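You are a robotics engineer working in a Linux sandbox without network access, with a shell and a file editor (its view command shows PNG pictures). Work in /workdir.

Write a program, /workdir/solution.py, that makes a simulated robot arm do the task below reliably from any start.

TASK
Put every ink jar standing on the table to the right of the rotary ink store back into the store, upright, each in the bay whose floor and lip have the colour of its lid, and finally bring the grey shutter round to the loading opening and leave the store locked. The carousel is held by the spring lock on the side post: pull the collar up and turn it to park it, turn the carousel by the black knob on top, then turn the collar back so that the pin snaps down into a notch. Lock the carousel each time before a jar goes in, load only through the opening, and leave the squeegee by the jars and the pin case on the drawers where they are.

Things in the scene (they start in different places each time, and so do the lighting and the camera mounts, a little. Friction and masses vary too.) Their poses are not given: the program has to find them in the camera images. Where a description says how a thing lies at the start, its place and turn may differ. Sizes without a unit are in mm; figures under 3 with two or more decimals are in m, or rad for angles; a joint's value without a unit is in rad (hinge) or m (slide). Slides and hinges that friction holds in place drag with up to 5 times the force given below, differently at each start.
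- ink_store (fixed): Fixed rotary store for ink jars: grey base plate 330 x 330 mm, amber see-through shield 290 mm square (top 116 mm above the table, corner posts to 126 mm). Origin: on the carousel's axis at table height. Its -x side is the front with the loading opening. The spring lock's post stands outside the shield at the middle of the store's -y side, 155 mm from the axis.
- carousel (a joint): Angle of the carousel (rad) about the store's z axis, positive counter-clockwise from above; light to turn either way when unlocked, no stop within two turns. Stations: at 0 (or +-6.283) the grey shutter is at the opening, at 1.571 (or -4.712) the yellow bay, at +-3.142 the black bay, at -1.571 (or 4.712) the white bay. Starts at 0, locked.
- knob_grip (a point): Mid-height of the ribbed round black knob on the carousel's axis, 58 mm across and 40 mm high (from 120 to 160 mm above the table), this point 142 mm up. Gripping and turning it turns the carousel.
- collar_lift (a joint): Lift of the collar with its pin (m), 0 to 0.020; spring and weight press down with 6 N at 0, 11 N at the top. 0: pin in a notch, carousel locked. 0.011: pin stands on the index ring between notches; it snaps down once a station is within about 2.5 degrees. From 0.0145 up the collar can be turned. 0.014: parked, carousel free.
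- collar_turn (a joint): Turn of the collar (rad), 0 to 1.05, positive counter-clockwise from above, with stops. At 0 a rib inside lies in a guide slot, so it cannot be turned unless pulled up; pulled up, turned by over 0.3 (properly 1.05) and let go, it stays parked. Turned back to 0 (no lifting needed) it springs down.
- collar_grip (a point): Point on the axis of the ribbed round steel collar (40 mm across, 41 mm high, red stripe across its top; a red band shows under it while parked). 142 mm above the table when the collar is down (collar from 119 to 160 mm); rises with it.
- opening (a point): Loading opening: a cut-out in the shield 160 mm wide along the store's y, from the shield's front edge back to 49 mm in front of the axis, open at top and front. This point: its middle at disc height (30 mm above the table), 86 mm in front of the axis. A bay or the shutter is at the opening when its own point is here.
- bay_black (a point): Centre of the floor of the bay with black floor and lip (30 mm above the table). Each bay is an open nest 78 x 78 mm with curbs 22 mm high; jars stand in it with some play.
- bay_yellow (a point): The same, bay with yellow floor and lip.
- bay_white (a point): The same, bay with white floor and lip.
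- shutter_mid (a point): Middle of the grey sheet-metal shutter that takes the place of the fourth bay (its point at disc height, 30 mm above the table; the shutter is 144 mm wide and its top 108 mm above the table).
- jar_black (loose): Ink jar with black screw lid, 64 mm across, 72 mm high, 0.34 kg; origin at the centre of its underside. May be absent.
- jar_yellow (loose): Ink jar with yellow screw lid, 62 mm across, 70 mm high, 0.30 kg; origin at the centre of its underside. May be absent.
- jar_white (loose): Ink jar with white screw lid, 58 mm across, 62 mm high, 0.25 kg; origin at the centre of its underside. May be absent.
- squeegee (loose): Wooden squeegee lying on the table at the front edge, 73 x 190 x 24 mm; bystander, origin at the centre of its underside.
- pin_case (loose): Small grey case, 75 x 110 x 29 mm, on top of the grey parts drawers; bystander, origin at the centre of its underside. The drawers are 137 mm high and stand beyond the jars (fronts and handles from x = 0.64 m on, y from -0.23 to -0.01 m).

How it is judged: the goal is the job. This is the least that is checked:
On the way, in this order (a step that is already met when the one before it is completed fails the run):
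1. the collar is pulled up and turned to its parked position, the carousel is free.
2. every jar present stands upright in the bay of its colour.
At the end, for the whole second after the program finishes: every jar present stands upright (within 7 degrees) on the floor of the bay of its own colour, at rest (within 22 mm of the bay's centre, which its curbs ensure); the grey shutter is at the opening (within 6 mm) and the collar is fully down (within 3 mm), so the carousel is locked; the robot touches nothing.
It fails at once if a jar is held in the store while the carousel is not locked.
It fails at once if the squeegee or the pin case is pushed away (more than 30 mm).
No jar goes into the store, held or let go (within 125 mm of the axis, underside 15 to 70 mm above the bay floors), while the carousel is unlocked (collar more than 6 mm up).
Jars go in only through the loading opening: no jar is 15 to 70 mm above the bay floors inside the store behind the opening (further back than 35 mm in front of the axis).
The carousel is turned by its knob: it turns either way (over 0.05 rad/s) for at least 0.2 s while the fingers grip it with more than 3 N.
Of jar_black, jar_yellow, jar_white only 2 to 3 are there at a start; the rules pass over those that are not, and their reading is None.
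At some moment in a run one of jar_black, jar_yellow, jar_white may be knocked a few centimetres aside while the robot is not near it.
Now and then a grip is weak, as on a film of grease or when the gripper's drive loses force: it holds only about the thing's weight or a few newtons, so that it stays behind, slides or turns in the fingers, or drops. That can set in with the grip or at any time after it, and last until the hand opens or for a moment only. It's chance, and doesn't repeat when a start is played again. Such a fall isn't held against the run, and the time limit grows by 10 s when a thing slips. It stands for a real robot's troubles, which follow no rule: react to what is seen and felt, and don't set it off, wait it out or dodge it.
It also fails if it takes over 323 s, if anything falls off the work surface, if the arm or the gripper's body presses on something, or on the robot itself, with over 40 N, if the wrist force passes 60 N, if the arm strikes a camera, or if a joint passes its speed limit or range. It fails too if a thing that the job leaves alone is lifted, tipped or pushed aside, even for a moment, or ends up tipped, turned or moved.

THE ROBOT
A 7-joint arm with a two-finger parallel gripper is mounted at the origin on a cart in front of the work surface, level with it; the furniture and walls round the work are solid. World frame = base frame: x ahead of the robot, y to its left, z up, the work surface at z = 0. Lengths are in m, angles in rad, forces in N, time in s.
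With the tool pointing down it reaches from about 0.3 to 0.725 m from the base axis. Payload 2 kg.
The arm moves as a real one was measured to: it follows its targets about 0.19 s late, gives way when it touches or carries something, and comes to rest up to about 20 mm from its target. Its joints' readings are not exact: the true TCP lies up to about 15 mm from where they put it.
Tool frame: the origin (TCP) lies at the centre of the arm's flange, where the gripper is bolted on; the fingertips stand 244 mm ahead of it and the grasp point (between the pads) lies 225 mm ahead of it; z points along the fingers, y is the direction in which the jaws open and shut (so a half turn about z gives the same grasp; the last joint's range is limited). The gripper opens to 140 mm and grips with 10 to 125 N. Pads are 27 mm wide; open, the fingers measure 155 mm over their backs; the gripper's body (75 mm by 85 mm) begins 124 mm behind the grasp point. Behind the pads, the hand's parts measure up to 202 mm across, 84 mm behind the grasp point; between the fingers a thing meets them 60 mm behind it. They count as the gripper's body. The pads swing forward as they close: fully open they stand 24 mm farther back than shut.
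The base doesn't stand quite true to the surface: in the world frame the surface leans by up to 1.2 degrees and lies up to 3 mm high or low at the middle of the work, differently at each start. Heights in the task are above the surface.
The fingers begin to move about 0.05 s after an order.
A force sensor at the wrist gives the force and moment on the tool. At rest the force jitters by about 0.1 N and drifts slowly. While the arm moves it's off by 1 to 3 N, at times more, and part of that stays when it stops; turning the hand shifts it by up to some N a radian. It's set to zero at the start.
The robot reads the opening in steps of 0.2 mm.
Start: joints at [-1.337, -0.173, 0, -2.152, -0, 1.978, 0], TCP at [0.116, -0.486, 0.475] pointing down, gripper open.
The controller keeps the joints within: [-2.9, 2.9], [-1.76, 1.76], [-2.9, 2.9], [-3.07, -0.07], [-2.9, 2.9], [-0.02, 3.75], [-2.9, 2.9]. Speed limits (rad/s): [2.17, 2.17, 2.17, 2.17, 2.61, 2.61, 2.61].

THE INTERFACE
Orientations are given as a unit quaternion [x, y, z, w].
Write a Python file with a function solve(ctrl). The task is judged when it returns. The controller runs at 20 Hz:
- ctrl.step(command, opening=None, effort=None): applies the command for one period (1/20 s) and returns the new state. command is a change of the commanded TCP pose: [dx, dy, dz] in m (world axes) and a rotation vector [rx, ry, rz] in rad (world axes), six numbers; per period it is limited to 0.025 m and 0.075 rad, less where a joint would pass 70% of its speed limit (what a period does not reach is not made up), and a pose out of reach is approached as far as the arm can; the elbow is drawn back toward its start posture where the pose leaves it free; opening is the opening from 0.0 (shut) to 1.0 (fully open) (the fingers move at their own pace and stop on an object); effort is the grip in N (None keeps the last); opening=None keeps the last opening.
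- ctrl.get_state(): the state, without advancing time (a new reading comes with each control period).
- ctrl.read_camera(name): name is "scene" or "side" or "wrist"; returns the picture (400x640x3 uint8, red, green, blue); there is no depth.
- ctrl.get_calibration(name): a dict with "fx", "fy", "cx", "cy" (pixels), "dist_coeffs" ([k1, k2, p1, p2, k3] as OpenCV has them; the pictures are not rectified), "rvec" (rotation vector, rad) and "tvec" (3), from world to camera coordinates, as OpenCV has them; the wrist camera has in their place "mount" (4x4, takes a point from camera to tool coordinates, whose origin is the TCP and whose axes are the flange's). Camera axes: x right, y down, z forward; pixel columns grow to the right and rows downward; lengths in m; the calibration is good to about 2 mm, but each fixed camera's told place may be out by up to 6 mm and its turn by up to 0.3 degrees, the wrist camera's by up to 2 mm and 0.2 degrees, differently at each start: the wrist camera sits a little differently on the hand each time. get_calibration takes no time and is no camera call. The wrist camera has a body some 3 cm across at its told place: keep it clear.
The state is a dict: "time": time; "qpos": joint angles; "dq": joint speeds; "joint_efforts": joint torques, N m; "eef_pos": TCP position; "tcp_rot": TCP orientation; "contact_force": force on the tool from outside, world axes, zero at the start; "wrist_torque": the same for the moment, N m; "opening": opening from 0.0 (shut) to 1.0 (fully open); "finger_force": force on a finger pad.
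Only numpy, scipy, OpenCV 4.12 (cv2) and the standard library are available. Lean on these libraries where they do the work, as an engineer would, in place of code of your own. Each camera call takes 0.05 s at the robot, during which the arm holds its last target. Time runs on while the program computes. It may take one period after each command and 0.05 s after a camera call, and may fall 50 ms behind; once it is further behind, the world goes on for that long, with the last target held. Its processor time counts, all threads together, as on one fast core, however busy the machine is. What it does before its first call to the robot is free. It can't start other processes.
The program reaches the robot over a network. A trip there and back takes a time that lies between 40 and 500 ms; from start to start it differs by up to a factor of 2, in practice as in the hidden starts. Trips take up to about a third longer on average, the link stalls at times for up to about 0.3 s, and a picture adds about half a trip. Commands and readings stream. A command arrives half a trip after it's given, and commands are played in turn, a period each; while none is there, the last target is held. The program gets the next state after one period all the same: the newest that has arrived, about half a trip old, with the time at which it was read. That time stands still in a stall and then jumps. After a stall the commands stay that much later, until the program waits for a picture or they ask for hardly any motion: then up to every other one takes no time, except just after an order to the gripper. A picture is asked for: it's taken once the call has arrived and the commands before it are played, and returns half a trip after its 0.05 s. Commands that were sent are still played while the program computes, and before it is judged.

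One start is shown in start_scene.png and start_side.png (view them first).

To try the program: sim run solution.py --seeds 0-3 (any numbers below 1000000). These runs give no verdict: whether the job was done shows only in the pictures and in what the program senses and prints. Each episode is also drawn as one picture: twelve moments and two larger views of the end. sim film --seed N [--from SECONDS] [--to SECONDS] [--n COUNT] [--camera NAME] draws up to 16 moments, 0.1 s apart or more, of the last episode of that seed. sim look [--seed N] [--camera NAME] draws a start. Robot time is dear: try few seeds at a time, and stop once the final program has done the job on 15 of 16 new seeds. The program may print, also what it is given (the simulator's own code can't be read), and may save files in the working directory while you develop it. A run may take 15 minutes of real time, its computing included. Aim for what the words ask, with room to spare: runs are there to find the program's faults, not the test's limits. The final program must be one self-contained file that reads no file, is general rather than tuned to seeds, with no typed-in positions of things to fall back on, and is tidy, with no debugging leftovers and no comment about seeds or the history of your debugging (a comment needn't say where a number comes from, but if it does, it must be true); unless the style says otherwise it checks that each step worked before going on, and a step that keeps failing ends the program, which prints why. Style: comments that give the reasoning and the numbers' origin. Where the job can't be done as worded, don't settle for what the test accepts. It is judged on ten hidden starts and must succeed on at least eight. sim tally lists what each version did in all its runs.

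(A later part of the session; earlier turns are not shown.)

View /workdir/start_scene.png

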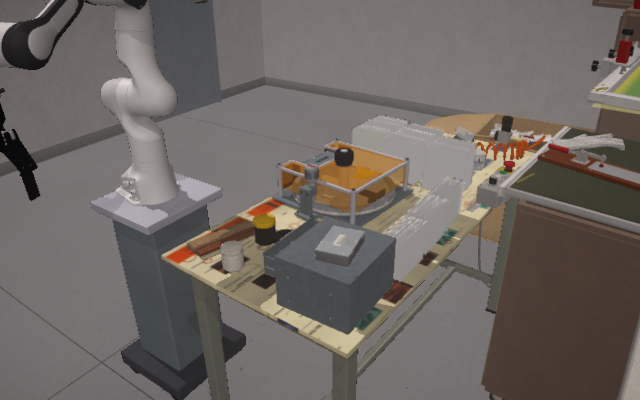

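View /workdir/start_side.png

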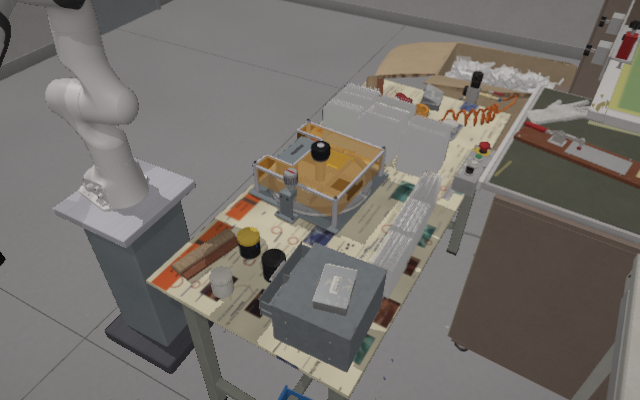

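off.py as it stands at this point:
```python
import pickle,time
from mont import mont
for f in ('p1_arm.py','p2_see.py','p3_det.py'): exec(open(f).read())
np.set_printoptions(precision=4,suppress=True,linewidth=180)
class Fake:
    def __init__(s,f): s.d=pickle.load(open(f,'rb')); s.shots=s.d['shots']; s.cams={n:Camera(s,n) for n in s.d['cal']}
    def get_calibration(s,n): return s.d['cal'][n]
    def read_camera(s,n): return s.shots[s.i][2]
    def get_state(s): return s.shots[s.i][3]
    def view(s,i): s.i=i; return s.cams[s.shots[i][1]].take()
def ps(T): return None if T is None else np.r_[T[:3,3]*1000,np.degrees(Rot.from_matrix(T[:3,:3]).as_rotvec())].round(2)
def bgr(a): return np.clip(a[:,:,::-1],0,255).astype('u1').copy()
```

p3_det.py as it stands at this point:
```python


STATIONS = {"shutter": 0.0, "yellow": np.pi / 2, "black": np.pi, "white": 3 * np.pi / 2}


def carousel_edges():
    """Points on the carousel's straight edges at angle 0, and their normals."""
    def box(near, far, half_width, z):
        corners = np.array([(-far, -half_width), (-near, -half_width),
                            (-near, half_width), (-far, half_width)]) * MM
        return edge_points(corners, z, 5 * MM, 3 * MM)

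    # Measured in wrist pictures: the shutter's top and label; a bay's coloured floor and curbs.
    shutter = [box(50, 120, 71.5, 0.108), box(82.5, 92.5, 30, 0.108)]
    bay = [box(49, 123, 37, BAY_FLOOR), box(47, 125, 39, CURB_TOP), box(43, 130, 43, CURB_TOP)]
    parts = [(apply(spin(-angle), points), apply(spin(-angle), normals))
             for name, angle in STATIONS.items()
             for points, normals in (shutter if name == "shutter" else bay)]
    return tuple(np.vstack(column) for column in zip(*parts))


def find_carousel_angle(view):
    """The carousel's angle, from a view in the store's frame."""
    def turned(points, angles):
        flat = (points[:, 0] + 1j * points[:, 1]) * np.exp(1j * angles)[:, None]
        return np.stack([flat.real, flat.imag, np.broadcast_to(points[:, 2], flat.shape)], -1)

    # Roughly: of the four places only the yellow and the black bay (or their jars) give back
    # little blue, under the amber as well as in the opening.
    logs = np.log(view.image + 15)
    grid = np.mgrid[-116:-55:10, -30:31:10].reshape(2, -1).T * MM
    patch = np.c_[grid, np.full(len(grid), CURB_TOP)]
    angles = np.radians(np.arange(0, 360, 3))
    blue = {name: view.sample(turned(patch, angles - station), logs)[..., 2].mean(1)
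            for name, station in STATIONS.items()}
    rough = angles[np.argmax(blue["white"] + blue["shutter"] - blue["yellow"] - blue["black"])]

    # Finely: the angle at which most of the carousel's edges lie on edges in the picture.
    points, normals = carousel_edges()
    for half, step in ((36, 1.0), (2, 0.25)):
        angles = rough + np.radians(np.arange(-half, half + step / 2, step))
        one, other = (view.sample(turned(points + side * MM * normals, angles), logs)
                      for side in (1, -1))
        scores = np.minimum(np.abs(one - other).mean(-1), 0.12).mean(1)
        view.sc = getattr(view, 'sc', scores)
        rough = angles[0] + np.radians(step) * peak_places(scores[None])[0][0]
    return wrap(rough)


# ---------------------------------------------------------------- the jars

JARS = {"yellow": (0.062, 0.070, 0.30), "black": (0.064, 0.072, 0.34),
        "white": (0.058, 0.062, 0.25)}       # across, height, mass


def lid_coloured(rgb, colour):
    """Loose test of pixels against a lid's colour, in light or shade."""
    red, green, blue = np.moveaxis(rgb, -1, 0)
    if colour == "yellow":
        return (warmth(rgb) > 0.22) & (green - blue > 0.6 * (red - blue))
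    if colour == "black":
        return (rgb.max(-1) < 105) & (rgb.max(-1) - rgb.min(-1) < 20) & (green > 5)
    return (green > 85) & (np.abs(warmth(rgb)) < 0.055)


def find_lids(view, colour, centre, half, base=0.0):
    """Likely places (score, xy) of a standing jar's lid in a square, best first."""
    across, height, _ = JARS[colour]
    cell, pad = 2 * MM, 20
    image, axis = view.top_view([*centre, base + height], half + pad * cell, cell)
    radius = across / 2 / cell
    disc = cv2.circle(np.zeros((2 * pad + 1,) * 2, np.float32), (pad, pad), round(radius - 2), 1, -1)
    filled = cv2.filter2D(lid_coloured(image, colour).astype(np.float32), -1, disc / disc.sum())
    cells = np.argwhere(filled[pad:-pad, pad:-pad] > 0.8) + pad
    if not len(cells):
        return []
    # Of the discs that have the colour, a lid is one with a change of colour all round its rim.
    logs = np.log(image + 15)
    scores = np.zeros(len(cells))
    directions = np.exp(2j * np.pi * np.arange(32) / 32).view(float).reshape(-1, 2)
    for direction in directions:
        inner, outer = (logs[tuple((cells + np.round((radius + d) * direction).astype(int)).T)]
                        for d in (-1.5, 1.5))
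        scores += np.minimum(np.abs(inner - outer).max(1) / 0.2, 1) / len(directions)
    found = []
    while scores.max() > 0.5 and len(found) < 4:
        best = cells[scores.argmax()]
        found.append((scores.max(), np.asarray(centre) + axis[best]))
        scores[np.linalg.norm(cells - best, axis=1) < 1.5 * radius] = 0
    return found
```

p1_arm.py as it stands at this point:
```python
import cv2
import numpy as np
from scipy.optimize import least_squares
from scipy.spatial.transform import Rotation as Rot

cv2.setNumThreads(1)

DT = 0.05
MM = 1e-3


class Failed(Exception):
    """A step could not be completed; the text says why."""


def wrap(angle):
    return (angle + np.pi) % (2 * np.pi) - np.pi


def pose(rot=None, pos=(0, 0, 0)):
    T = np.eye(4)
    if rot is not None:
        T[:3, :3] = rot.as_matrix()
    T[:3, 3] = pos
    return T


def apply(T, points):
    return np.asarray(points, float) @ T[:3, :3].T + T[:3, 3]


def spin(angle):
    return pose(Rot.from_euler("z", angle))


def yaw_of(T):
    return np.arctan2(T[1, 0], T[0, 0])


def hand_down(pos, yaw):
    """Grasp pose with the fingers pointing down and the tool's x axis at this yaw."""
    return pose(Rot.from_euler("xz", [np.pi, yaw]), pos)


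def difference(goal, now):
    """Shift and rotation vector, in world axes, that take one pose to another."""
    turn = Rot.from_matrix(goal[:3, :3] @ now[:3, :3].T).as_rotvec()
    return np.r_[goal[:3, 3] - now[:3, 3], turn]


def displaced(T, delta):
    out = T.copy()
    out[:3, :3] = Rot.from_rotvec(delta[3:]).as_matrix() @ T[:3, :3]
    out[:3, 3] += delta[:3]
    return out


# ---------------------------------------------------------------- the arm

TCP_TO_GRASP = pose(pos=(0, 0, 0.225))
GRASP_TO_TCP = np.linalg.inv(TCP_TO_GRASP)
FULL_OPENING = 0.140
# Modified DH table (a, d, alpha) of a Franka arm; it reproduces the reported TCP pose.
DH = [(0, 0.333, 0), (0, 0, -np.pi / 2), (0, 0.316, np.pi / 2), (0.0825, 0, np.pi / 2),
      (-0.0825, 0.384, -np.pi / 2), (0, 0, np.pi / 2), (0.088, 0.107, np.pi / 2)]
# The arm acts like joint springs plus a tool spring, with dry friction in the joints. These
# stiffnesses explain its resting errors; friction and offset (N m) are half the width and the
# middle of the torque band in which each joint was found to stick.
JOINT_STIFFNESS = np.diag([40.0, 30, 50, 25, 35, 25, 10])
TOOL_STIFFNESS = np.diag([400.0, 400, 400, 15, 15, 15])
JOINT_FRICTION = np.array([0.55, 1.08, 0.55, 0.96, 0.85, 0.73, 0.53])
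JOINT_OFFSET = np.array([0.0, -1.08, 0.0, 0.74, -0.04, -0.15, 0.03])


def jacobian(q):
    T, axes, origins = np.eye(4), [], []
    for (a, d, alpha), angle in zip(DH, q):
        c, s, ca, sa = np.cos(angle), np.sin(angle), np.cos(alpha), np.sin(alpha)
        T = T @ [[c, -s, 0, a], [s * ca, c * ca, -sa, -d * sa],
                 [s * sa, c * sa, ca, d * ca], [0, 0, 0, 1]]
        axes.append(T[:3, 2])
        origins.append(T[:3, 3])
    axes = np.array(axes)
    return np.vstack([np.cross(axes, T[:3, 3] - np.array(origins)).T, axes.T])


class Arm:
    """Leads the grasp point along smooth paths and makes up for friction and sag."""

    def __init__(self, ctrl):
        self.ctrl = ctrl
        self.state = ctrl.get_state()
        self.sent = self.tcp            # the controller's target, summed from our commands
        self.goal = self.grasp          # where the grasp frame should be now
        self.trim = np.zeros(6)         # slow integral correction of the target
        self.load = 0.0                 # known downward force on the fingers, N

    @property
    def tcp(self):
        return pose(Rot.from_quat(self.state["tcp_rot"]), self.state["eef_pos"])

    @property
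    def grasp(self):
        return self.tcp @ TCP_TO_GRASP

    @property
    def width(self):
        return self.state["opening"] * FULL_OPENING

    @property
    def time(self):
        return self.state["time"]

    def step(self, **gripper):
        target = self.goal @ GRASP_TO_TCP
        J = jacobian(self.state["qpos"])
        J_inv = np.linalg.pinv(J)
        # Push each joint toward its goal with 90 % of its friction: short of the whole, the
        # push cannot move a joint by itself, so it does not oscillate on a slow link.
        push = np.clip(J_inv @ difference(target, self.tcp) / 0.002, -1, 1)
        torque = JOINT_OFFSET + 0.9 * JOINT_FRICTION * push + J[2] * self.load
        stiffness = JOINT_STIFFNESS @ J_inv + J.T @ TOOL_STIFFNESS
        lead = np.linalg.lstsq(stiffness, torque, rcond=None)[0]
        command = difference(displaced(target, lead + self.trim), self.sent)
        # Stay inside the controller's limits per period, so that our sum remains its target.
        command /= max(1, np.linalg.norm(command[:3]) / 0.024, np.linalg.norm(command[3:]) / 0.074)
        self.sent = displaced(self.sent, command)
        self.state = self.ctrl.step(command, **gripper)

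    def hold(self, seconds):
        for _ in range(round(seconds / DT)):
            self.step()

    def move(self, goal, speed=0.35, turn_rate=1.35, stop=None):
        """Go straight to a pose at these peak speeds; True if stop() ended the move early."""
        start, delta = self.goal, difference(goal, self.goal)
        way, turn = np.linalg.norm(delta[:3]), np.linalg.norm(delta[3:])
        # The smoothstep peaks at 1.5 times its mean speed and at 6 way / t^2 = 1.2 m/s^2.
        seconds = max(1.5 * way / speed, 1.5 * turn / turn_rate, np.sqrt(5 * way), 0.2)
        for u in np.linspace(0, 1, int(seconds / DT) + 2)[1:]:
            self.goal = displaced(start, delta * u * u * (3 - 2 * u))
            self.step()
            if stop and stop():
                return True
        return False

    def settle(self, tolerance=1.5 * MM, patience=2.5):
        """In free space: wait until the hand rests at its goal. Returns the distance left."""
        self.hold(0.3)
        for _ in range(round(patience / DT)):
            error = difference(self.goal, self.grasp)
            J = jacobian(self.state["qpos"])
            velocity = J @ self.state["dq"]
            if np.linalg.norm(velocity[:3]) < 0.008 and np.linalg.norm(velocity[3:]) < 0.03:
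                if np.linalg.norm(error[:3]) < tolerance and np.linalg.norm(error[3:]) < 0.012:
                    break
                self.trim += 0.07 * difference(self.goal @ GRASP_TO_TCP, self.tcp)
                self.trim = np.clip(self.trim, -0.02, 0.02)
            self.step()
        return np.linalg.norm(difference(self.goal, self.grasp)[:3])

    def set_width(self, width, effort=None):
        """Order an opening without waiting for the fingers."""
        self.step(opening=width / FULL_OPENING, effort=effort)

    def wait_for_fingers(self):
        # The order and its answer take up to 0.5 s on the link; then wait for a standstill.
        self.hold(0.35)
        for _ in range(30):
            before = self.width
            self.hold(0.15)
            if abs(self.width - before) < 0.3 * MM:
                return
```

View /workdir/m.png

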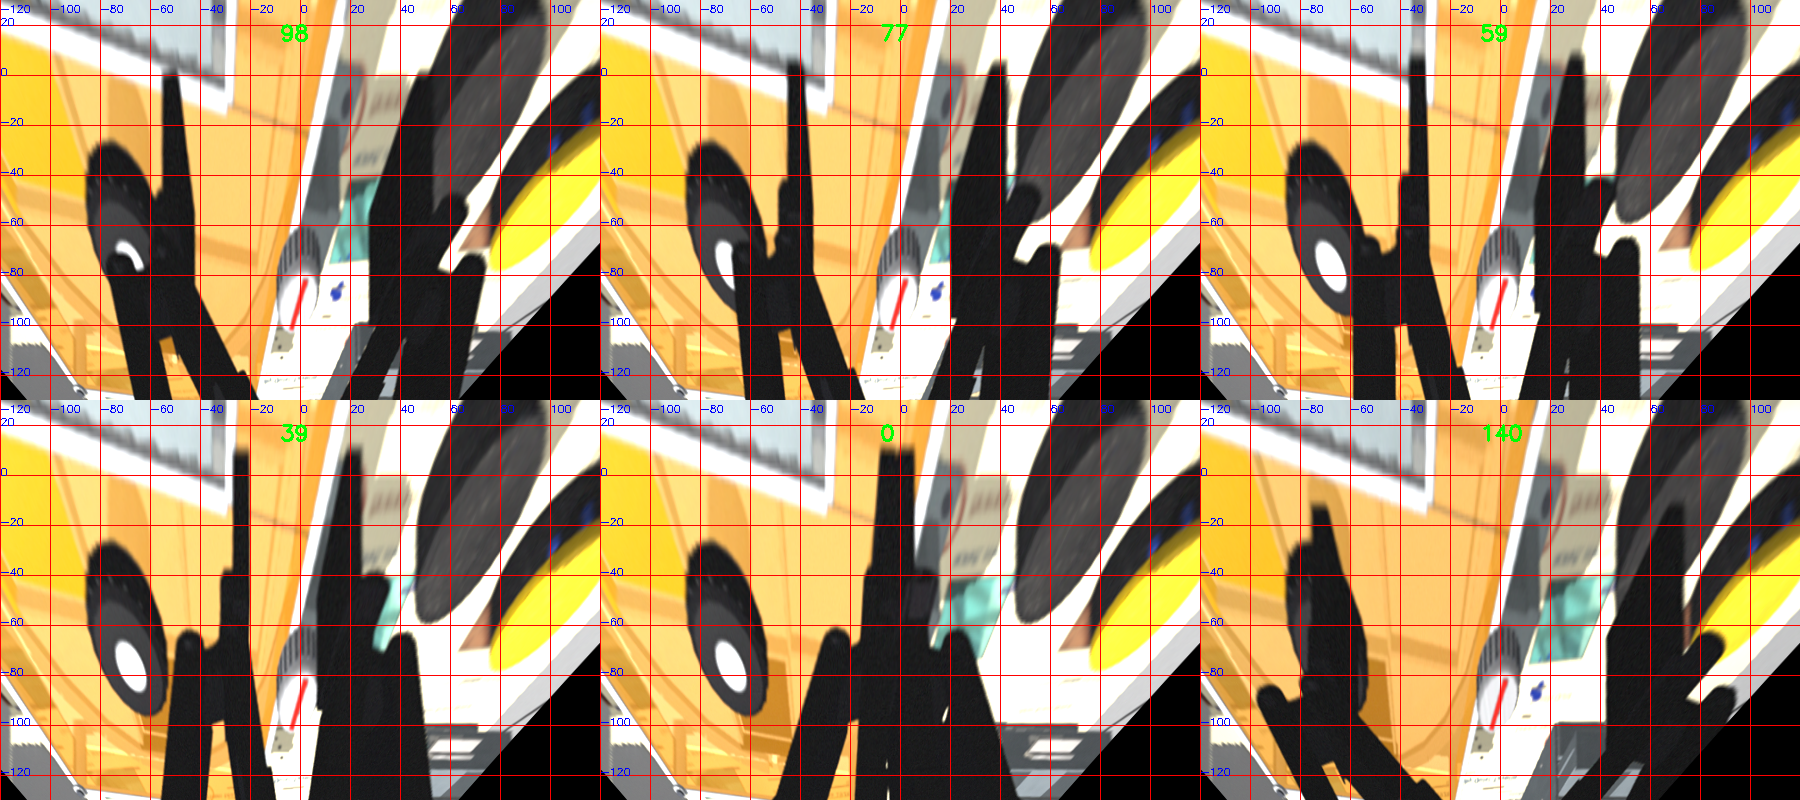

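```bash
cd /workdir; python3 - <<'E'
s=open('p3_det.py').read()
s=s[:s.index('def find_lids')]
s+='''def rim_contrast(inner, outer, colour):
    """How well pairs of colours (logarithms) just inside and outside fit a lid's rim, 0 to 1."""
    step = outer - inner
    if colour == "white":
        # Shadows give the pale cloth any brightness, but it stays creamier than the lid.
        cream = (step[..., 0] + step[..., 1]) / 2 - step[..., 2]
        return np.clip(np.maximum(cream / 0.06, np.minimum(-step[..., 2] / 0.5, 0.7)), 0, 1)
    return np.clip(step[..., 2 if colour == "yellow" else 0] / 0.25, 0, 1)


def find_lids(view, colour, centre, half, base=0.0):
    """Likely places (score, xy) of the lid of a jar standing at height base, best first."""
    across, height, _ = JARS[colour]
    cell, pad = 2 * MM, 20
    image, axis = view.top_view([*centre, base + height], half + pad * cell, cell)
    radius = across / 2 / cell
    disc = cv2.circle(np.zeros((2 * pad + 1,) * 2, np.float32), (pad, pad), round(radius - 2), 1, -1)
    filled = cv2.filter2D(lid_coloured(image, colour).astype(np.float32), -1, disc / disc.sum())
    cells = np.argwhere(filled[pad:-pad, pad:-pad] > 0.8) + pad
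    if not len(cells):
        return []
    # Of the discs that have the colour, a lid is one with a change of colour all round its rim.
    logs = np.log(image + 15)
    scores = np.zeros(len(cells))
    directions = circle(32)[:, :2]
    for direction in directions:
        inner, outer = (logs[tuple((cells + np.round((radius + d) * direction).astype(int)).T)]
                        for d in (-1.5, 1.5))
        contrast = rim_contrast(inner, outer, colour)
        if colour == "yellow":
            contrast = np.maximum(contrast, np.clip((inner - outer)[:, 0] / 0.5, 0, 1))
        scores += contrast / len(directions)
    found = []
    while scores.max() > 0.5 and len(found) < 6:
        best = cells[scores.argmax()]
        found.append((scores.max(), np.asarray(centre) + axis[best]))
        scores[np.linalg.norm(cells - best, axis=1) < 1.5 * radius] = 0
    return found


def circle(count):
    angles = 2 * np.pi * np.arange(count) / count
    return np.c_[np.cos(angles), np.sin(angles), np.zeros(count)]


def fit_lid(view, colour, guess):
    """Centre of a level lid from its outline, and the share of the outline that is round.

    The outline's size gives the distance, and so the height."""
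    radius = JARS[colour][0] / 2
    centre, rays = np.array(guess, float), circle(72)
    for reach in (6, 3):
        radii = radius + np.arange(-reach - 1, reach + 1.1, 0.5) * MM
        colours = view.sample(centre + rays[:, None] * radii[:, None])
        step = colours[:, 4:] - colours[:, :-4]
        level = (colours[:, 4:] + colours[:, :-4]).mean(-1) / 2 + 15
        cream = np.abs((step[..., 0] + step[..., 1]) / 2 - step[..., 2])
        place, strength = peak_places((np.abs(step.mean(-1)) + 4 * cream) / np.sqrt(level))
        rim = centre[:2] + rays[:, :2] * (radii[2] + place * 0.5 * MM)[:, None]
        fit = least_squares(lambda c: (np.linalg.norm(rim - c[:2], axis=1) - c[2]) / MM,
                            [*centre[:2], radius], loss="cauchy", f_scale=0.3, x_scale=MM)
        centre = view.eye + (np.r_[fit.x[:2], centre[2]] - view.eye) * radius / fit.x[2]
    return centre, np.mean(np.abs(fit.fun) < 0.6)
'''
open('p3_det.py','w').write(s)
E
cat > t_lid.py <<'E'
from off import *
for n in '7a97 e6ae 6572 a9c3 7068 5762'.split():
  F=Fake(f'd/e4_{n}.pkl'); S=match_store(F.view(0),(.5,0),.4); v=F.view(2); S=fit_store(v,match_store(v,S[:3,3],.06)); print(n,ps(S))
  for c in JARS:
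    f=find_lids(F.view(1),c,(.5,-.12),.2,S[2,3]); print('  ',c,[(round(float(a),2),(b*1000).round().tolist(),round(float(fit_lid(F.view(1),c,[*b,S[2,3]+JARS[c][1]])[1]),2)) for a,b in f])
    for i,s in enumerate(F.shots):
      if c in s[0] and f:
        v=F.view(i); g=find_lids(v,c,f[0][1],.04,S[2,3])
        if g: p,q=fit_lid(v,c,[*g[0][1],S[2,3]+JARS[c][1]]); print('        close',g[0][0].round(2),(p-[0,0,S[2,3]+JARS[c][1]])*1000,q)
E
python3 t_lid.py
```

```text
7a97 [544.58 325.63  16.77   0.89  -2.37 -10.83]
   yellow [(1.0, [574.0, 44.0], 0.65)]
        close 0.99 [580.3093  55.3106 -18.1963] 1.0
   black [(1.0, [554.0, -102.0], 0.68), (0.53, [694.0, 30.0], 0.29)]
        close 1.0 [562.3189 -97.8038 -23.6657] 1.0
   white [(0.98, [468.0, -136.0], 0.82)]
e6ae [589.72 249.82  10.7   -0.96  -2.26  -7.7 ]
   yellow [(1.0, [590.0, -178.0], 0.99)]
        close 1.0 [ 592.0331 -176.2465   -7.6684] 1.0
   black [(0.99, [454.0, -40.0], 0.69), (0.6, [618.0, -10.0], 0.29)]
        close 1.0 [453.0022 -33.7714 -13.9897] 0.9444444444444444
   white [(0.89, [452.0, -204.0], 0.76)]
        close 1.0 [ 453.7339 -204.4743   -6.2759] 0.8611111111111112
6572 [567.55 252.12  14.12  -1.05  -1.41  15.5 ]
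   yellow [(1.0, [624.0, -188.0], 0.94)]
        close 0.98 [ 625.3474 -185.4486   -7.236 ] 0.9722222222222222
   black [(0.85, [456.0, -214.0], 0.79)]
        close 0.97 [ 453.338  -220.4135   -9.1719] 0.8472222222222222
   white [(0.87, [446.0, -34.0], 0.57), (0.67, [442.0, -136.0], 0.28), (0.55, [446.0, 72.0], 0.32), (0.55, [536.0, 18.0], 0.29)]
        close 0.54 [439.6939 -42.381   15.181 ] 0.25
a9c3 [577.45 225.32  11.09  -1.87  -2.28  19.7 ]
   yellow [(1.0, [550.0, -92.0], 1.0)]
        close 1.0 [552.9991 -89.7305  -8.8517] 1.0
   black [(0.51, [698.0, 34.0], 0.44)]
   white [(0.84, [448.0, -216.0], 0.79), (0.59, [646.0, 80.0], 0.38), (0.53, [492.0, 32.0], 0.22)]
        close 0.95 [ 447.8901 -217.4566   -4.7467] 0.8055555555555556
7068 [545.86 253.38  13.54  -0.82  -1.95  -0.43]
   yellow []
   black [(0.78, [600.0, -126.0], 0.81), (0.64, [538.0, 54.0], 0.26), (0.5, [700.0, 34.0], 0.38)]
        close 0.9 [ 605.5784 -124.0439   -9.1283] 0.9583333333333334
   white [(0.92, [448.0, 6.0], 0.93)]
        close 1.0 [446.9585   8.3159 -10.0286] 0.9861111111111112
5762 [583.39 261.54  14.81   0.14  -2.64 -27.86]
   yellow [(1.0, [548.0, -198.0], 0.6)]
        close 1.0 [ 524.7736 -235.6555  -15.4444] 0.9444444444444444
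   black [(1.0, [498.0, -84.0], 0.96), (0.61, [504.0, 70.0], 0.26)]
        close 1.0 [499.8507 -78.3636 -18.3009] 1.0
   white [(0.92, [556.0, -2.0], 0.74)]
        close 1.0 [557.5431   6.4926 -11.2106] 0.9305555555555556
```

```bash
cd /workdir; cat > p4_job.py <<'E'


# ---------------------------------------------------------------- the job

TRIES = 4
TRAVEL_Z = 0.205        # grasp height at which the fingertips pass 26 mm over knob and collar
GRIP_Z = 0.147          # on knob and collar: the tips stay 12 mm above the shield
JAR_GRIP = 0.050        # above the jar's underside: the tips clear curbs (22) and squeegee (24)
CARRY_Z = 0.235         # a carried jar's underside passes 25 mm over the collar
PARK_TURN = 1.05
DRAWERS = ((0.64, 1.0), (-0.23, -0.01))     # x and y range, from the task's description


def box_distance(points, x_range, y_range):
    low, high = np.transpose([x_range, y_range])
    return np.linalg.norm(np.maximum(np.maximum(low - points[..., :2], points[..., :2] - high), 0), axis=-1)


class Job:
    def __init__(self, ctrl):
        self.arm = Arm(ctrl)
        self.wrist = Camera(ctrl, "wrist")
        self.fixed = [Camera(ctrl, name) for name in ("side", "scene")]
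        self.store = None       # its pose, in the frame that the joint readings give
        self.angle = 0.0        # of the carousel, counted on through whole turns
        self.collar = None      # "locked", "parked" or "between"
        self.view = None        # the last picture of the whole store, in its frame
        self.jars = {}          # colour -> where its lid was last seen on the table

    def say(self, text):
        print(f"{self.arm.time:6.1f} s  {text}")

    def at_store(self, xy, z, yaw=0.0):
        return self.store @ hand_down((*xy, z), yaw)

    def picture(self):
        self.arm.settle(4 * MM)
        return self.wrist.take()

    # ---- the store

    def find_store(self):
        for camera in self.fixed:
            # The square searched covers the arm's reach in front of it.
            self.store = match_store(camera.take(), (0.5, 0.0), 0.45)
            if self.store is not None:
                return
        raise Failed("neither fixed camera shows the store")

    def inspect_store(self):
        """Measure the store's pose, the collar and the carousel from above."""
        self.arm.set_width(FULL_OPENING)
        # From over the knob the collar is seen at 30 degrees, which shows its lift.
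        # The other standpoints get round a glint on its top.
        for xy in ((0.01, 0.0), (0.03, 0.03), (-0.01, -0.03), (0.04, -0.02)):
            self.arm.move(self.at_store(xy, 0.26))
            view = self.picture()
            start = self.store if self.view else match_store(view, self.store[:3, 3], 0.08)
            store = None if start is None else fit_store(view, start)
            if store is None:
                continue
            self.store, self.view = store, view.in_frame(store)
            stripe = find_stripe(self.view)
            if stripe is None:
                continue
            lift, turn = stripe
            self.collar = ("locked" if lift < 3 * MM else
                           "parked" if lift > 11 * MM and turn > 0.8 else "between")
            self.lift, self.turn = lift, turn
            self.angle += wrap(find_carousel_angle(self.view) - self.angle)
            self.say(f"collar {self.collar} (lift {lift / MM:.1f} mm, turn {turn:.2f}), "
                     f"carousel at {np.degrees(self.angle):.1f} degrees")
            print('        ', ps(store), np.array(view.quality))  #DBG
            return
        raise Failed("the store and its collar cannot be made out from above")

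    def lower_onto(self, goal):
        """Lower the open hand round a thing; False if the fingers land on something."""
        arm = self.arm
        above, resting = arm.goal, arm.state["contact_force"][2]
        blocked = arm.move(goal, speed=0.15, stop=lambda: arm.state["contact_force"][2] > resting + 7)
        if blocked or arm.settle() > 6 * MM or arm.state["contact_force"][2] > resting + 7:
            self.say("the fingers met something on the way down")
            arm.move(above)
            return False
        return True

    def grip(self, across, effort):
        self.arm.set_width(0, effort)
        self.arm.wait_for_fingers()
        self.dbg('grip')  #DBG
        return abs(self.arm.width - across) < 7 * MM

    def let_go(self, width, rise):
        self.arm.load = 0.0
        self.arm.set_width(width)
        self.arm.wait_for_fingers()
        self.arm.move(rise, speed=0.25)

    def take_handle(self, xy, yaw, across, effort):
        """Grip knob or collar from above; False, with the hand raised again, if that fails."""
        self.arm.set_width(across + 36 * MM)
        self.arm.move(self.at_store(xy, TRAVEL_Z, yaw))
        self.arm.settle(4 * MM)
        if not self.lower_onto(self.at_store(xy, GRIP_Z, yaw)):
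            return False
        if self.grip(across, effort):
            return True
        self.let_go(across + 36 * MM, self.at_store(xy, TRAVEL_Z, yaw))
        return False

    def park_collar(self):
        arm = self.arm
        for _ in range(TRIES):
            if self.collar == "parked":
                return
            # The hand's yaw follows the collar's, centred on zero.
            yaw, end = self.turn - PARK_TURN / 2, PARK_TURN / 2 + 0.05
            if self.take_handle(COLLAR_XY, yaw, 0.040, 40):
                # Up to just under the top stop, against the spring's 11 N; then turn a little
                # past the end stop, which the arm's give takes up, and set it on its seat.
                seat = GRIP_Z + 14 * MM - max(self.lift, 0)
                arm.load = 10.5
                arm.move(self.at_store(COLLAR_XY, seat + 5 * MM, yaw))
                arm.hold(0.5)
                self.dbg('lifted')  #DBG
                arm.move(self.at_store(COLLAR_XY, seat + 5 * MM, end))
                arm.hold(0.35)
                arm.load = 0.0
                arm.move(self.at_store(COLLAR_XY, seat, end))
                arm.hold(0.15)
                self.let_go(0.076, self.at_store(COLLAR_XY, TRAVEL_Z + 10 * MM, end))
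            self.inspect_store()
        if self.collar != "parked":
            raise Failed("the collar does not stay parked")

    def turn_collar_back(self):
        # Light grip, and 0.07 past the stop so that the rib is sure to meet its slot.
        yaw, end = self.turn - PARK_TURN / 2, -PARK_TURN / 2 - 0.07
        if self.take_handle(COLLAR_XY, yaw, 0.040, 20):
            self.arm.move(self.at_store(COLLAR_XY, GRIP_Z, end))
            self.arm.hold(0.4)
            self.let_go(0.076, self.at_store(COLLAR_XY, TRAVEL_Z, end))
        self.inspect_store()

    def turn_carousel(self, target):
        for _ in range(TRIES):
            # The pin finds a notch within 2.5 degrees; half of that leaves room for the camera.
            turn = target - self.angle
            if abs(turn) < np.radians(1.3):
                return
            if self.take_handle((0, 0), -turn / 2, 0.058, 30):
                self.arm.move(self.at_store((0, 0), GRIP_Z, 0))  if abs(turn) > 3.0 and False else None
                self.arm.twist(turn)
                self.arm.hold(0.6)
                self.dbg('turned')  #DBG
                self.let_go(0.094, self.at_store((0, 0), TRAVEL_Z, turn / 2))
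            self.inspect_store()
        if abs(target - self.angle) > np.radians(2.0):
            raise Failed("the carousel does not follow the knob")

    def bring_to_opening(self, station):
        """Unlock, turn a bay or the shutter to the opening, and lock again."""
        # The shorter way; a half turn goes counter-clockwise, as the order of the bays does.
        target = self.angle + wrap(STATIONS[station] - self.angle - 0.2) + 0.2
        for _ in range(TRIES):
            in_place = abs(target - self.angle) < np.radians(3)
            if in_place and self.collar == "locked":
                return
            # A collar that is back at 0 but not down has its pin on the ring: line up afresh.
            if not in_place or self.turn < 0.04:
                self.park_collar()
                self.turn_carousel(target)
            self.turn_collar_back()
        if self.collar != "locked" or abs(target - self.angle) > np.radians(3):
            raise Failed(f"the carousel does not lock with the {station} station at the opening")

    # ---- the jars

    def survey(self, colours, shift=0.0):
        """Look over the table to the right of the store and note where these jars stand."""
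        self.arm.set_width(FULL_OPENING)
        x, y, z = self.store[:3, 3]
        middle = np.array([0.5, y - 0.38])          # x: the middle of the arm's reach
        self.arm.move(hand_down((middle[0] + 0.06, middle[1] + shift, 0.30), 0))
        view = self.picture()
        for colour in colours:
            rated = []
            for score, xy in find_lids(view, colour, middle, 0.26, z):
                lid = np.r_[xy, z + JARS[colour][1]]
                if score > 0.65 and min(self.room(lid[None])) > 15 * MM:
                    rated.append((score + fit_lid(view, colour, lid)[1], lid))
            rating, lid = max(rated, key=lambda r: r[0], default=(0, None))
            print('         survey', colour, [(round(float(r), 2), (l * 1000).round().tolist()) for r, l in rated])  #DBG
            if rating > 1.25:
                self.jars[colour] = lid

    def room(self, points):
        """Least distances, seen from above, from points to the drawers, shield and lock post."""
        local = apply(np.linalg.inv(self.store), points)
        return (box_distance(points, *DRAWERS).min(),
                box_distance(local, (-0.147, 0.147), (-0.147, 0.147)).min(),
                box_distance(local, (-0.022, 0.022), (-0.20, -0.147)).min())

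    def grip_yaw(self, colour, lid, width):
        """The hand's yaw, nearest to zero, that leaves room round the open fingers."""
        def outline(beyond, half_thickness):
            return np.array([(x, side * (width / 2 + y), 0) for side in (-1, 1) for y in (0, beyond)
                             for x in (-half_thickness, 0, half_thickness)])

        def merit(yaw):
            # Beside other jars are the thin fingers; beside taller things also their links.
            fingers = lid + apply(spin(yaw), outline(10 * MM, 14 * MM))
            links = lid + apply(spin(yaw), outline(35 * MM, 20 * MM))
            gaps = [np.linalg.norm((fingers - other)[:, :2], axis=1).min() - JARS[name][0] / 2
                    for name, other in self.jars.items() if name != colour]
            return min(30 * MM, *gaps, *self.room(links)) - 3 * MM * abs(yaw)

        return max(np.radians(np.arange(-90, 91, 7.5)), key=merit)

    def upright_at(self, position, yaw):
        """A hand pose square to the table. The lean that the readings give the store is mostly
        the arm's own sag, so it is taken round with the arm."""
        swing = np.arctan2(position[1], position[0]) - np.arctan2(self.store[1, 3], self.store[0, 3])
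        T = spin(swing) @ self.store @ hand_down((0, 0, 0), yaw - swing - yaw_of(self.store))
        T[:3, 3] = position
        return T

    def measure_lid(self, colour, lid, yaw):
        """The lid's centre from close above, where the lid hides the jar; None if it is not there."""
        for offset in ((0.055, -0.02), (0.04, 0.02), (0.03, -0.05)):
            place = lid + apply(spin(yaw), (*offset, 0))
            place[2] = max(self.store[2, 3] + TRAVEL_Z, lid[2] + 0.11)
            self.arm.move(self.upright_at(place, yaw))
            view = self.picture()
            for _, xy in find_lids(view, colour, lid[:2], 0.07, lid[2] - JARS[colour][1])[:2]:
                centre, roundness = fit_lid(view, colour, (*xy, lid[2]))
                print('         close', colour, centre * 1000, roundness)  #DBG
                if roundness > 0.65 and abs(centre[2] - lid[2]) < 0.03:
                    return centre
        return None

    def pick(self, colour):
        """Lift a jar off the table; returns its underside in the grasp frame, or None."""
        arm = self.arm
        across, height, mass = JARS[colour]
        width = across + 26 * MM
        yaw = self.grip_yaw(colour, self.jars[colour], width)
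        lid = self.measure_lid(colour, self.jars[colour], yaw)
        if lid is None:
            return None
        self.jars[colour] = lid
        self.say(f"picking the {colour} jar")
        print('         yaw', np.degrees(yaw))  #DBG
        grip = self.upright_at(lid, yaw) @ pose(pos=(0, 0, height - JAR_GRIP))
        above = grip @ pose(pos=(0, 0, grip[2, 3] - arm.goal[2, 3]))
        arm.set_width(width)
        arm.move(above)
        arm.settle(4 * MM)
        if not self.lower_onto(grip):
            return None
        if not self.grip(across, 60):
            self.let_go(width, above)
            return None
        underside = apply(np.linalg.inv(arm.grasp), lid) + [0, 0, height]
        underside[1] = 0.0                          # the fingers have centred it
        arm.load = 9.81 * mass
        arm.move(grip @ pose(pos=(0, 0, grip[2, 3] - self.store[2, 3] - CARRY_Z)), speed=0.25)
        self.dbg('lifted')  #DBG
        return underside

    def place(self, colour, underside):
        arm = self.arm
        across, height, _ = JARS[colour]

        def jar_at(z):
            # 1 mm out from the bay's middle: equal room to the front curb and the shield's edge.
            return self.at_store((-BAY_RADIUS - MM, 0), z) @ pose(pos=-underside)

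        arm.move(jar_at(CARRY_Z - JAR_GRIP), speed=0.3)
        view = self.picture()
        store = fit_store(view, self.store)
        print('         hover', ps(store), getattr(view, 'quality', 0), underside * 1000)  #DBG
        if store is not None:
            self.store = store
        arm.move(jar_at(SHIELD_TOP + 15 * MM))
        arm.settle()
        self.wrist.take()  #DBG
        resting = arm.state["contact_force"][2]
        arm.move(jar_at(CURB_TOP + 12 * MM), speed=0.12)
        arm.settle()
        self.dbg('over curb')  #DBG
        self.wrist.take()  #DBG
        arm.move(jar_at(BAY_FLOOR - 8 * MM), speed=0.05, stop=lambda: arm.state["contact_force"][2] > resting + 7)
        arm.hold(0.4)
        self.dbg('down')  #DBG
        print('         jar bottom', apply(np.linalg.inv(self.store) @ arm.grasp, underside) * 1000)  #DBG
        arm.goal = arm.grasp
        self.let_go(across + 14 * MM, jar_at(TRAVEL_Z - JAR_GRIP))

    def in_bay(self, colour):
        height = JARS[colour][1]
        for _, xy in find_lids(self.view, colour, (-BAY_RADIUS, 0), 0.03, BAY_FLOOR)[:1]:
            centre, roundness = fit_lid(self.view, colour, (*xy, BAY_FLOOR + height))
            print('         in bay', colour, _, (centre - [0, 0, height]) * 1000, roundness)  #DBG
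        return True

    def store_jar(self, colour):
        self.bring_to_opening(colour)
        self.survey(list(self.jars))
        underside = self.pick(colour)
        if underside is None:
            raise Failed("pick")
        self.place(colour, underside)
        del self.jars[colour]
        self.inspect_store()
        self.in_bay(colour)

    def run(self):
        self.find_store()
        self.survey(JARS)
        self.inspect_store()
        while self.jars:
            self.store_jar(next(colour for colour in JARS if colour in self.jars))
        self.bring_to_opening("shutter")

    def dbg(self, t):  #DBG
        a = self.arm; print('        ', t, 'err', (difference(a.grasp, a.goal) * 1000).round(1), 'F', a.state['contact_force'].round(1), 'w %.1f' % (a.width * 1000), 'ff %.1f' % a.state['finger_force'])  #DBG


def solve(ctrl):
    try:
        Job(ctrl).run()
    except Failed as reason:
        print(f"Stopped: {reason}.")
E
python3 - <<'E'
s=open('/workdir/p4_job.py').read()
s=s.replace("""                self.arm.move(self.at_store((0, 0), GRIP_Z, 0))  if abs(turn) > 3.0 and False else None
                self.arm.twist(turn)
""","""                self.arm.move(self.at_store((0, 0), GRIP_Z, turn / 2))
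""")
open('/workdir/p4_job.py','w').write(s)
s=open('/workdir/p1_arm.py').read()
s=s.replace("""        way, turn = np.linalg.norm(delta[:3]), np.linalg.norm(delta[3:])
""","""        # Yaws are kept within half a turn of zero: never take the short cut behind the hand,
        # which would run the last joint into its limit.
        yaw = yaw_of(goal) - yaw_of(start)
        if abs(yaw) > 2 and yaw * delta[5] < 0:
            delta[3:] *= 1 - 2 * np.pi / np.linalg.norm(delta[3:])
        way, turn = np.linalg.norm(delta[:3]), np.linalg.norm(delta[3:])
""")
open('/workdir/p1_arm.py','w').write(s)
s=open('/workdir/p3_det.py').read()
s=s.replace("radius = JARS[colour][0] / 2\n","radius = JARS[colour][0] / 2 - 0.7 * MM\n")
open('/workdir/p3_det.py','w').write(s)
E
cat > build.sh <<'E'
cd /workdir
cat p1_arm.py p2_see.py p3_det.py p4_job.py rec.py - > dev.py <<'F'
_solve=solve
def solve(c):
    c=Rec(c)
    init=Arm.__init__
    def init2(s,k): init(s,k); c.arm=s
    Arm.__init__=init2
    try: _solve(c)
    finally: Arm.__init__=init; c.save('dev')
F
E
sh build.sh; sim run dev.py --seeds 7
```

```text
seed 7: ran (128.29 s, 0.28 s of it while the program computed)
  peaks (forces smoothed over 0.04 s; joint_speed as a share of its limit): {'wrist_N': 16.88, 'joint_speed': 0.68}
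  printed:
             survey yellow [(1.68, [578.0, 52.0, 70.0])]
             survey black [(1.55, [558.0, -100.0, 72.0])]
             survey white [(1.85, [466.0, -138.0, 62.0])]
       6.9 s  collar locked (lift -0.4 mm, turn -0.01), carousel at 0.2 degrees
             [543.7 326.9  16.7   1.1  -2.2 -10.9] [137.    139.      0.262]
             grip err [ 0.8  0.1  1.2  0.6 -2.3  1.3] F [0.4 0.5 1.2] w 37.6 ff 40.6
             lifted err [ 1.5  0.   2.1 -0.4 -0.7  0.9] F [  0.6  -0.  -10.5] w 37.6 ff 40.0
      16.7 s  collar parked (lift 13.5 mm, turn 1.05), carousel at 0.0 degrees
             [543.8 326.5  16.6   0.8  -2.1 -10.9] [158.    158.      0.205]
             grip err [ 0.1 -0.5  1.1 -2.1 -0.9 -0. ] F [0.  0.4 0.9] w 56.3 ff 36.1
             turned err [ 0.8  3.7  1.2  8.2 -3.8 -7.4] F [ 2.8  4.6 -3.5] w 56.3 ff 35.8
      25.5 s  collar parked (lift 13.4 mm, turn 1.05), carousel at 89.7 degrees
             [543.9 326.8  16.7   1.   -2.2 -10.9] [158.    158.      0.213]
             grip err [ 0.6  1.3  2.   1.9 -4.8  1.6] F [-0.2  1.3 -1. ] w 39.0 ff 21.7
      33.6 s  collar locked (lift -0.5 mm, turn -0.01), carousel at 89.3 degrees
             [544.6 325.6  16.9   0.8  -2.2 -10.9] [155.    157.      0.183]
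             survey yellow [(1.81, [546.0, 34.0, 87.0])]
             survey black [(1.62, [556.0, -100.0, 89.0])]
             survey white [(1.87, [468.0, -132.0, 79.0])]
             close yellow [548.62   39.68   77.332] 1.0
      37.9 s  picking the yellow jar
             yaw -22.5
             grip err [ 2.7  1.1  2.4  0.7 -5.6 -0.3] F [-0.4  0.1  1.1] w 57.7 ff 63.0
             lifted err [  4.7   0.4 -29.9   2.   -5.9  -1. ] F [-0.2  0.8 -2.4] w 57.7 ff 62.6
             hover [543.4 326.6  18.1   0.9  -2.  -10.9] (np.int64(92), np.int64(93), np.float64(0.13414597247032778)) [-2.056  0.    52.283]
             over curb err [-0.8  0.1 -1.2 -1.1  2.8  2. ] F [-1.2  0.4 -2.6] w 57.7 ff 62.6
             down err [ 0.   0.5  4.9  2.3 -1.8  1.7] F [-1.2  0.4 -1.5] w 57.7 ff 62.8
             jar bottom [-86.817   0.692  26.887]
      55.5 s  collar locked (lift -0.5 mm, turn -0.00), carousel at 90.3 degrees
             [543.7 327.2  17.    1.   -2.2 -10.8] [156.    158.      0.192]
             in bay yellow 0.7406483590602875 [-82.375  -0.417  38.27 ] 0.3194444444444444
             grip err [ 0.3  0.2  1.4 -0.5 -1.9 -0.8] F [-1.3  0.2  2.9] w 37.6 ff 40.6
             lifted err [ 0.7  0.2  2.3 -0.3  0.6 -1.3] F [  0.2   0.1 -10.5] w 37.6 ff 40.0
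      65.4 s  collar parked (lift 13.5 mm, turn 1.05), carousel at 89.9 degrees
             [543.8 326.5  16.6   0.9  -2.1 -10.9] [157.   157.     0.22]
             grip err [-0.2  0.1  1.4 -0.2 -0.4 -0.7] F [-0.5 -0.4  1.8] w 56.3 ff 35.0
             turned err [ 0.3  3.5  1.4  9.1 -2.  -6.8] F [ 2.3  3.9 -2.9] w 56.3 ff 34.6
      74.1 s  collar parked (lift 13.6 mm, turn 1.05), carousel at -89.6 degrees
             [543.7 326.6  16.7   0.9  -2.2 -10.9] [158.    158.      0.235]
             grip err [-2.2  3.3  0.8  6.5  4.9 42.7] F [0.1 0.1 0.6] w 56.3 ff 34.3
             turned err [-0.8  1.2  1.3 14.   8.8 44.4] F [-1.4  0.2  1.9] w 56.3 ff 34.3
      96.3 s  collar parked (lift 13.5 mm, turn 1.05), carousel at 89.5 degrees
             [543.6 326.7  16.7   0.9  -2.2 -10.9] [148.    148.      0.235]
             grip err [-0.3  0.6  0.2 -0.2  0.2 73.2] F [ 1.2  1.1 -2.7] w 56.3 ff 35.2
             turned err [ 0.1  3.3  0.1 10.7  0.8 63.8] F [ 1.9  4.1 -5.9] w 56.3 ff 35.0
     111.5 s  collar parked (lift 13.6 mm, turn 1.05), carousel at 268.8 degrees
             [543.8 326.5  16.7   0.9  -2.2 -10.9] [147.   147.     0.23]
             grip err [-1.5  2.3  0.4  2.3  1.9 72.4] F [-0.6  1.  -1.3] w 56.1 ff 37.1
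             turned err [-1.5  2.4  0.5 -6.2 -3.1 87.8] F [ 0.1  1.8 -1.6] w 56.1 ff 37.2
     126.6 s  collar parked (lift 13.4 mm, turn 1.05), carousel at 91.4 degrees
             [543.8 326.7  16.7   0.9  -2.2 -10.9] [148.    148.      0.228]
    Stopped: the carousel does not follow the knob.
    saved d/dev_7a97.pkl
seed 7 drawn, picture: /workdir/pics/film_12_7.png
1 run
```

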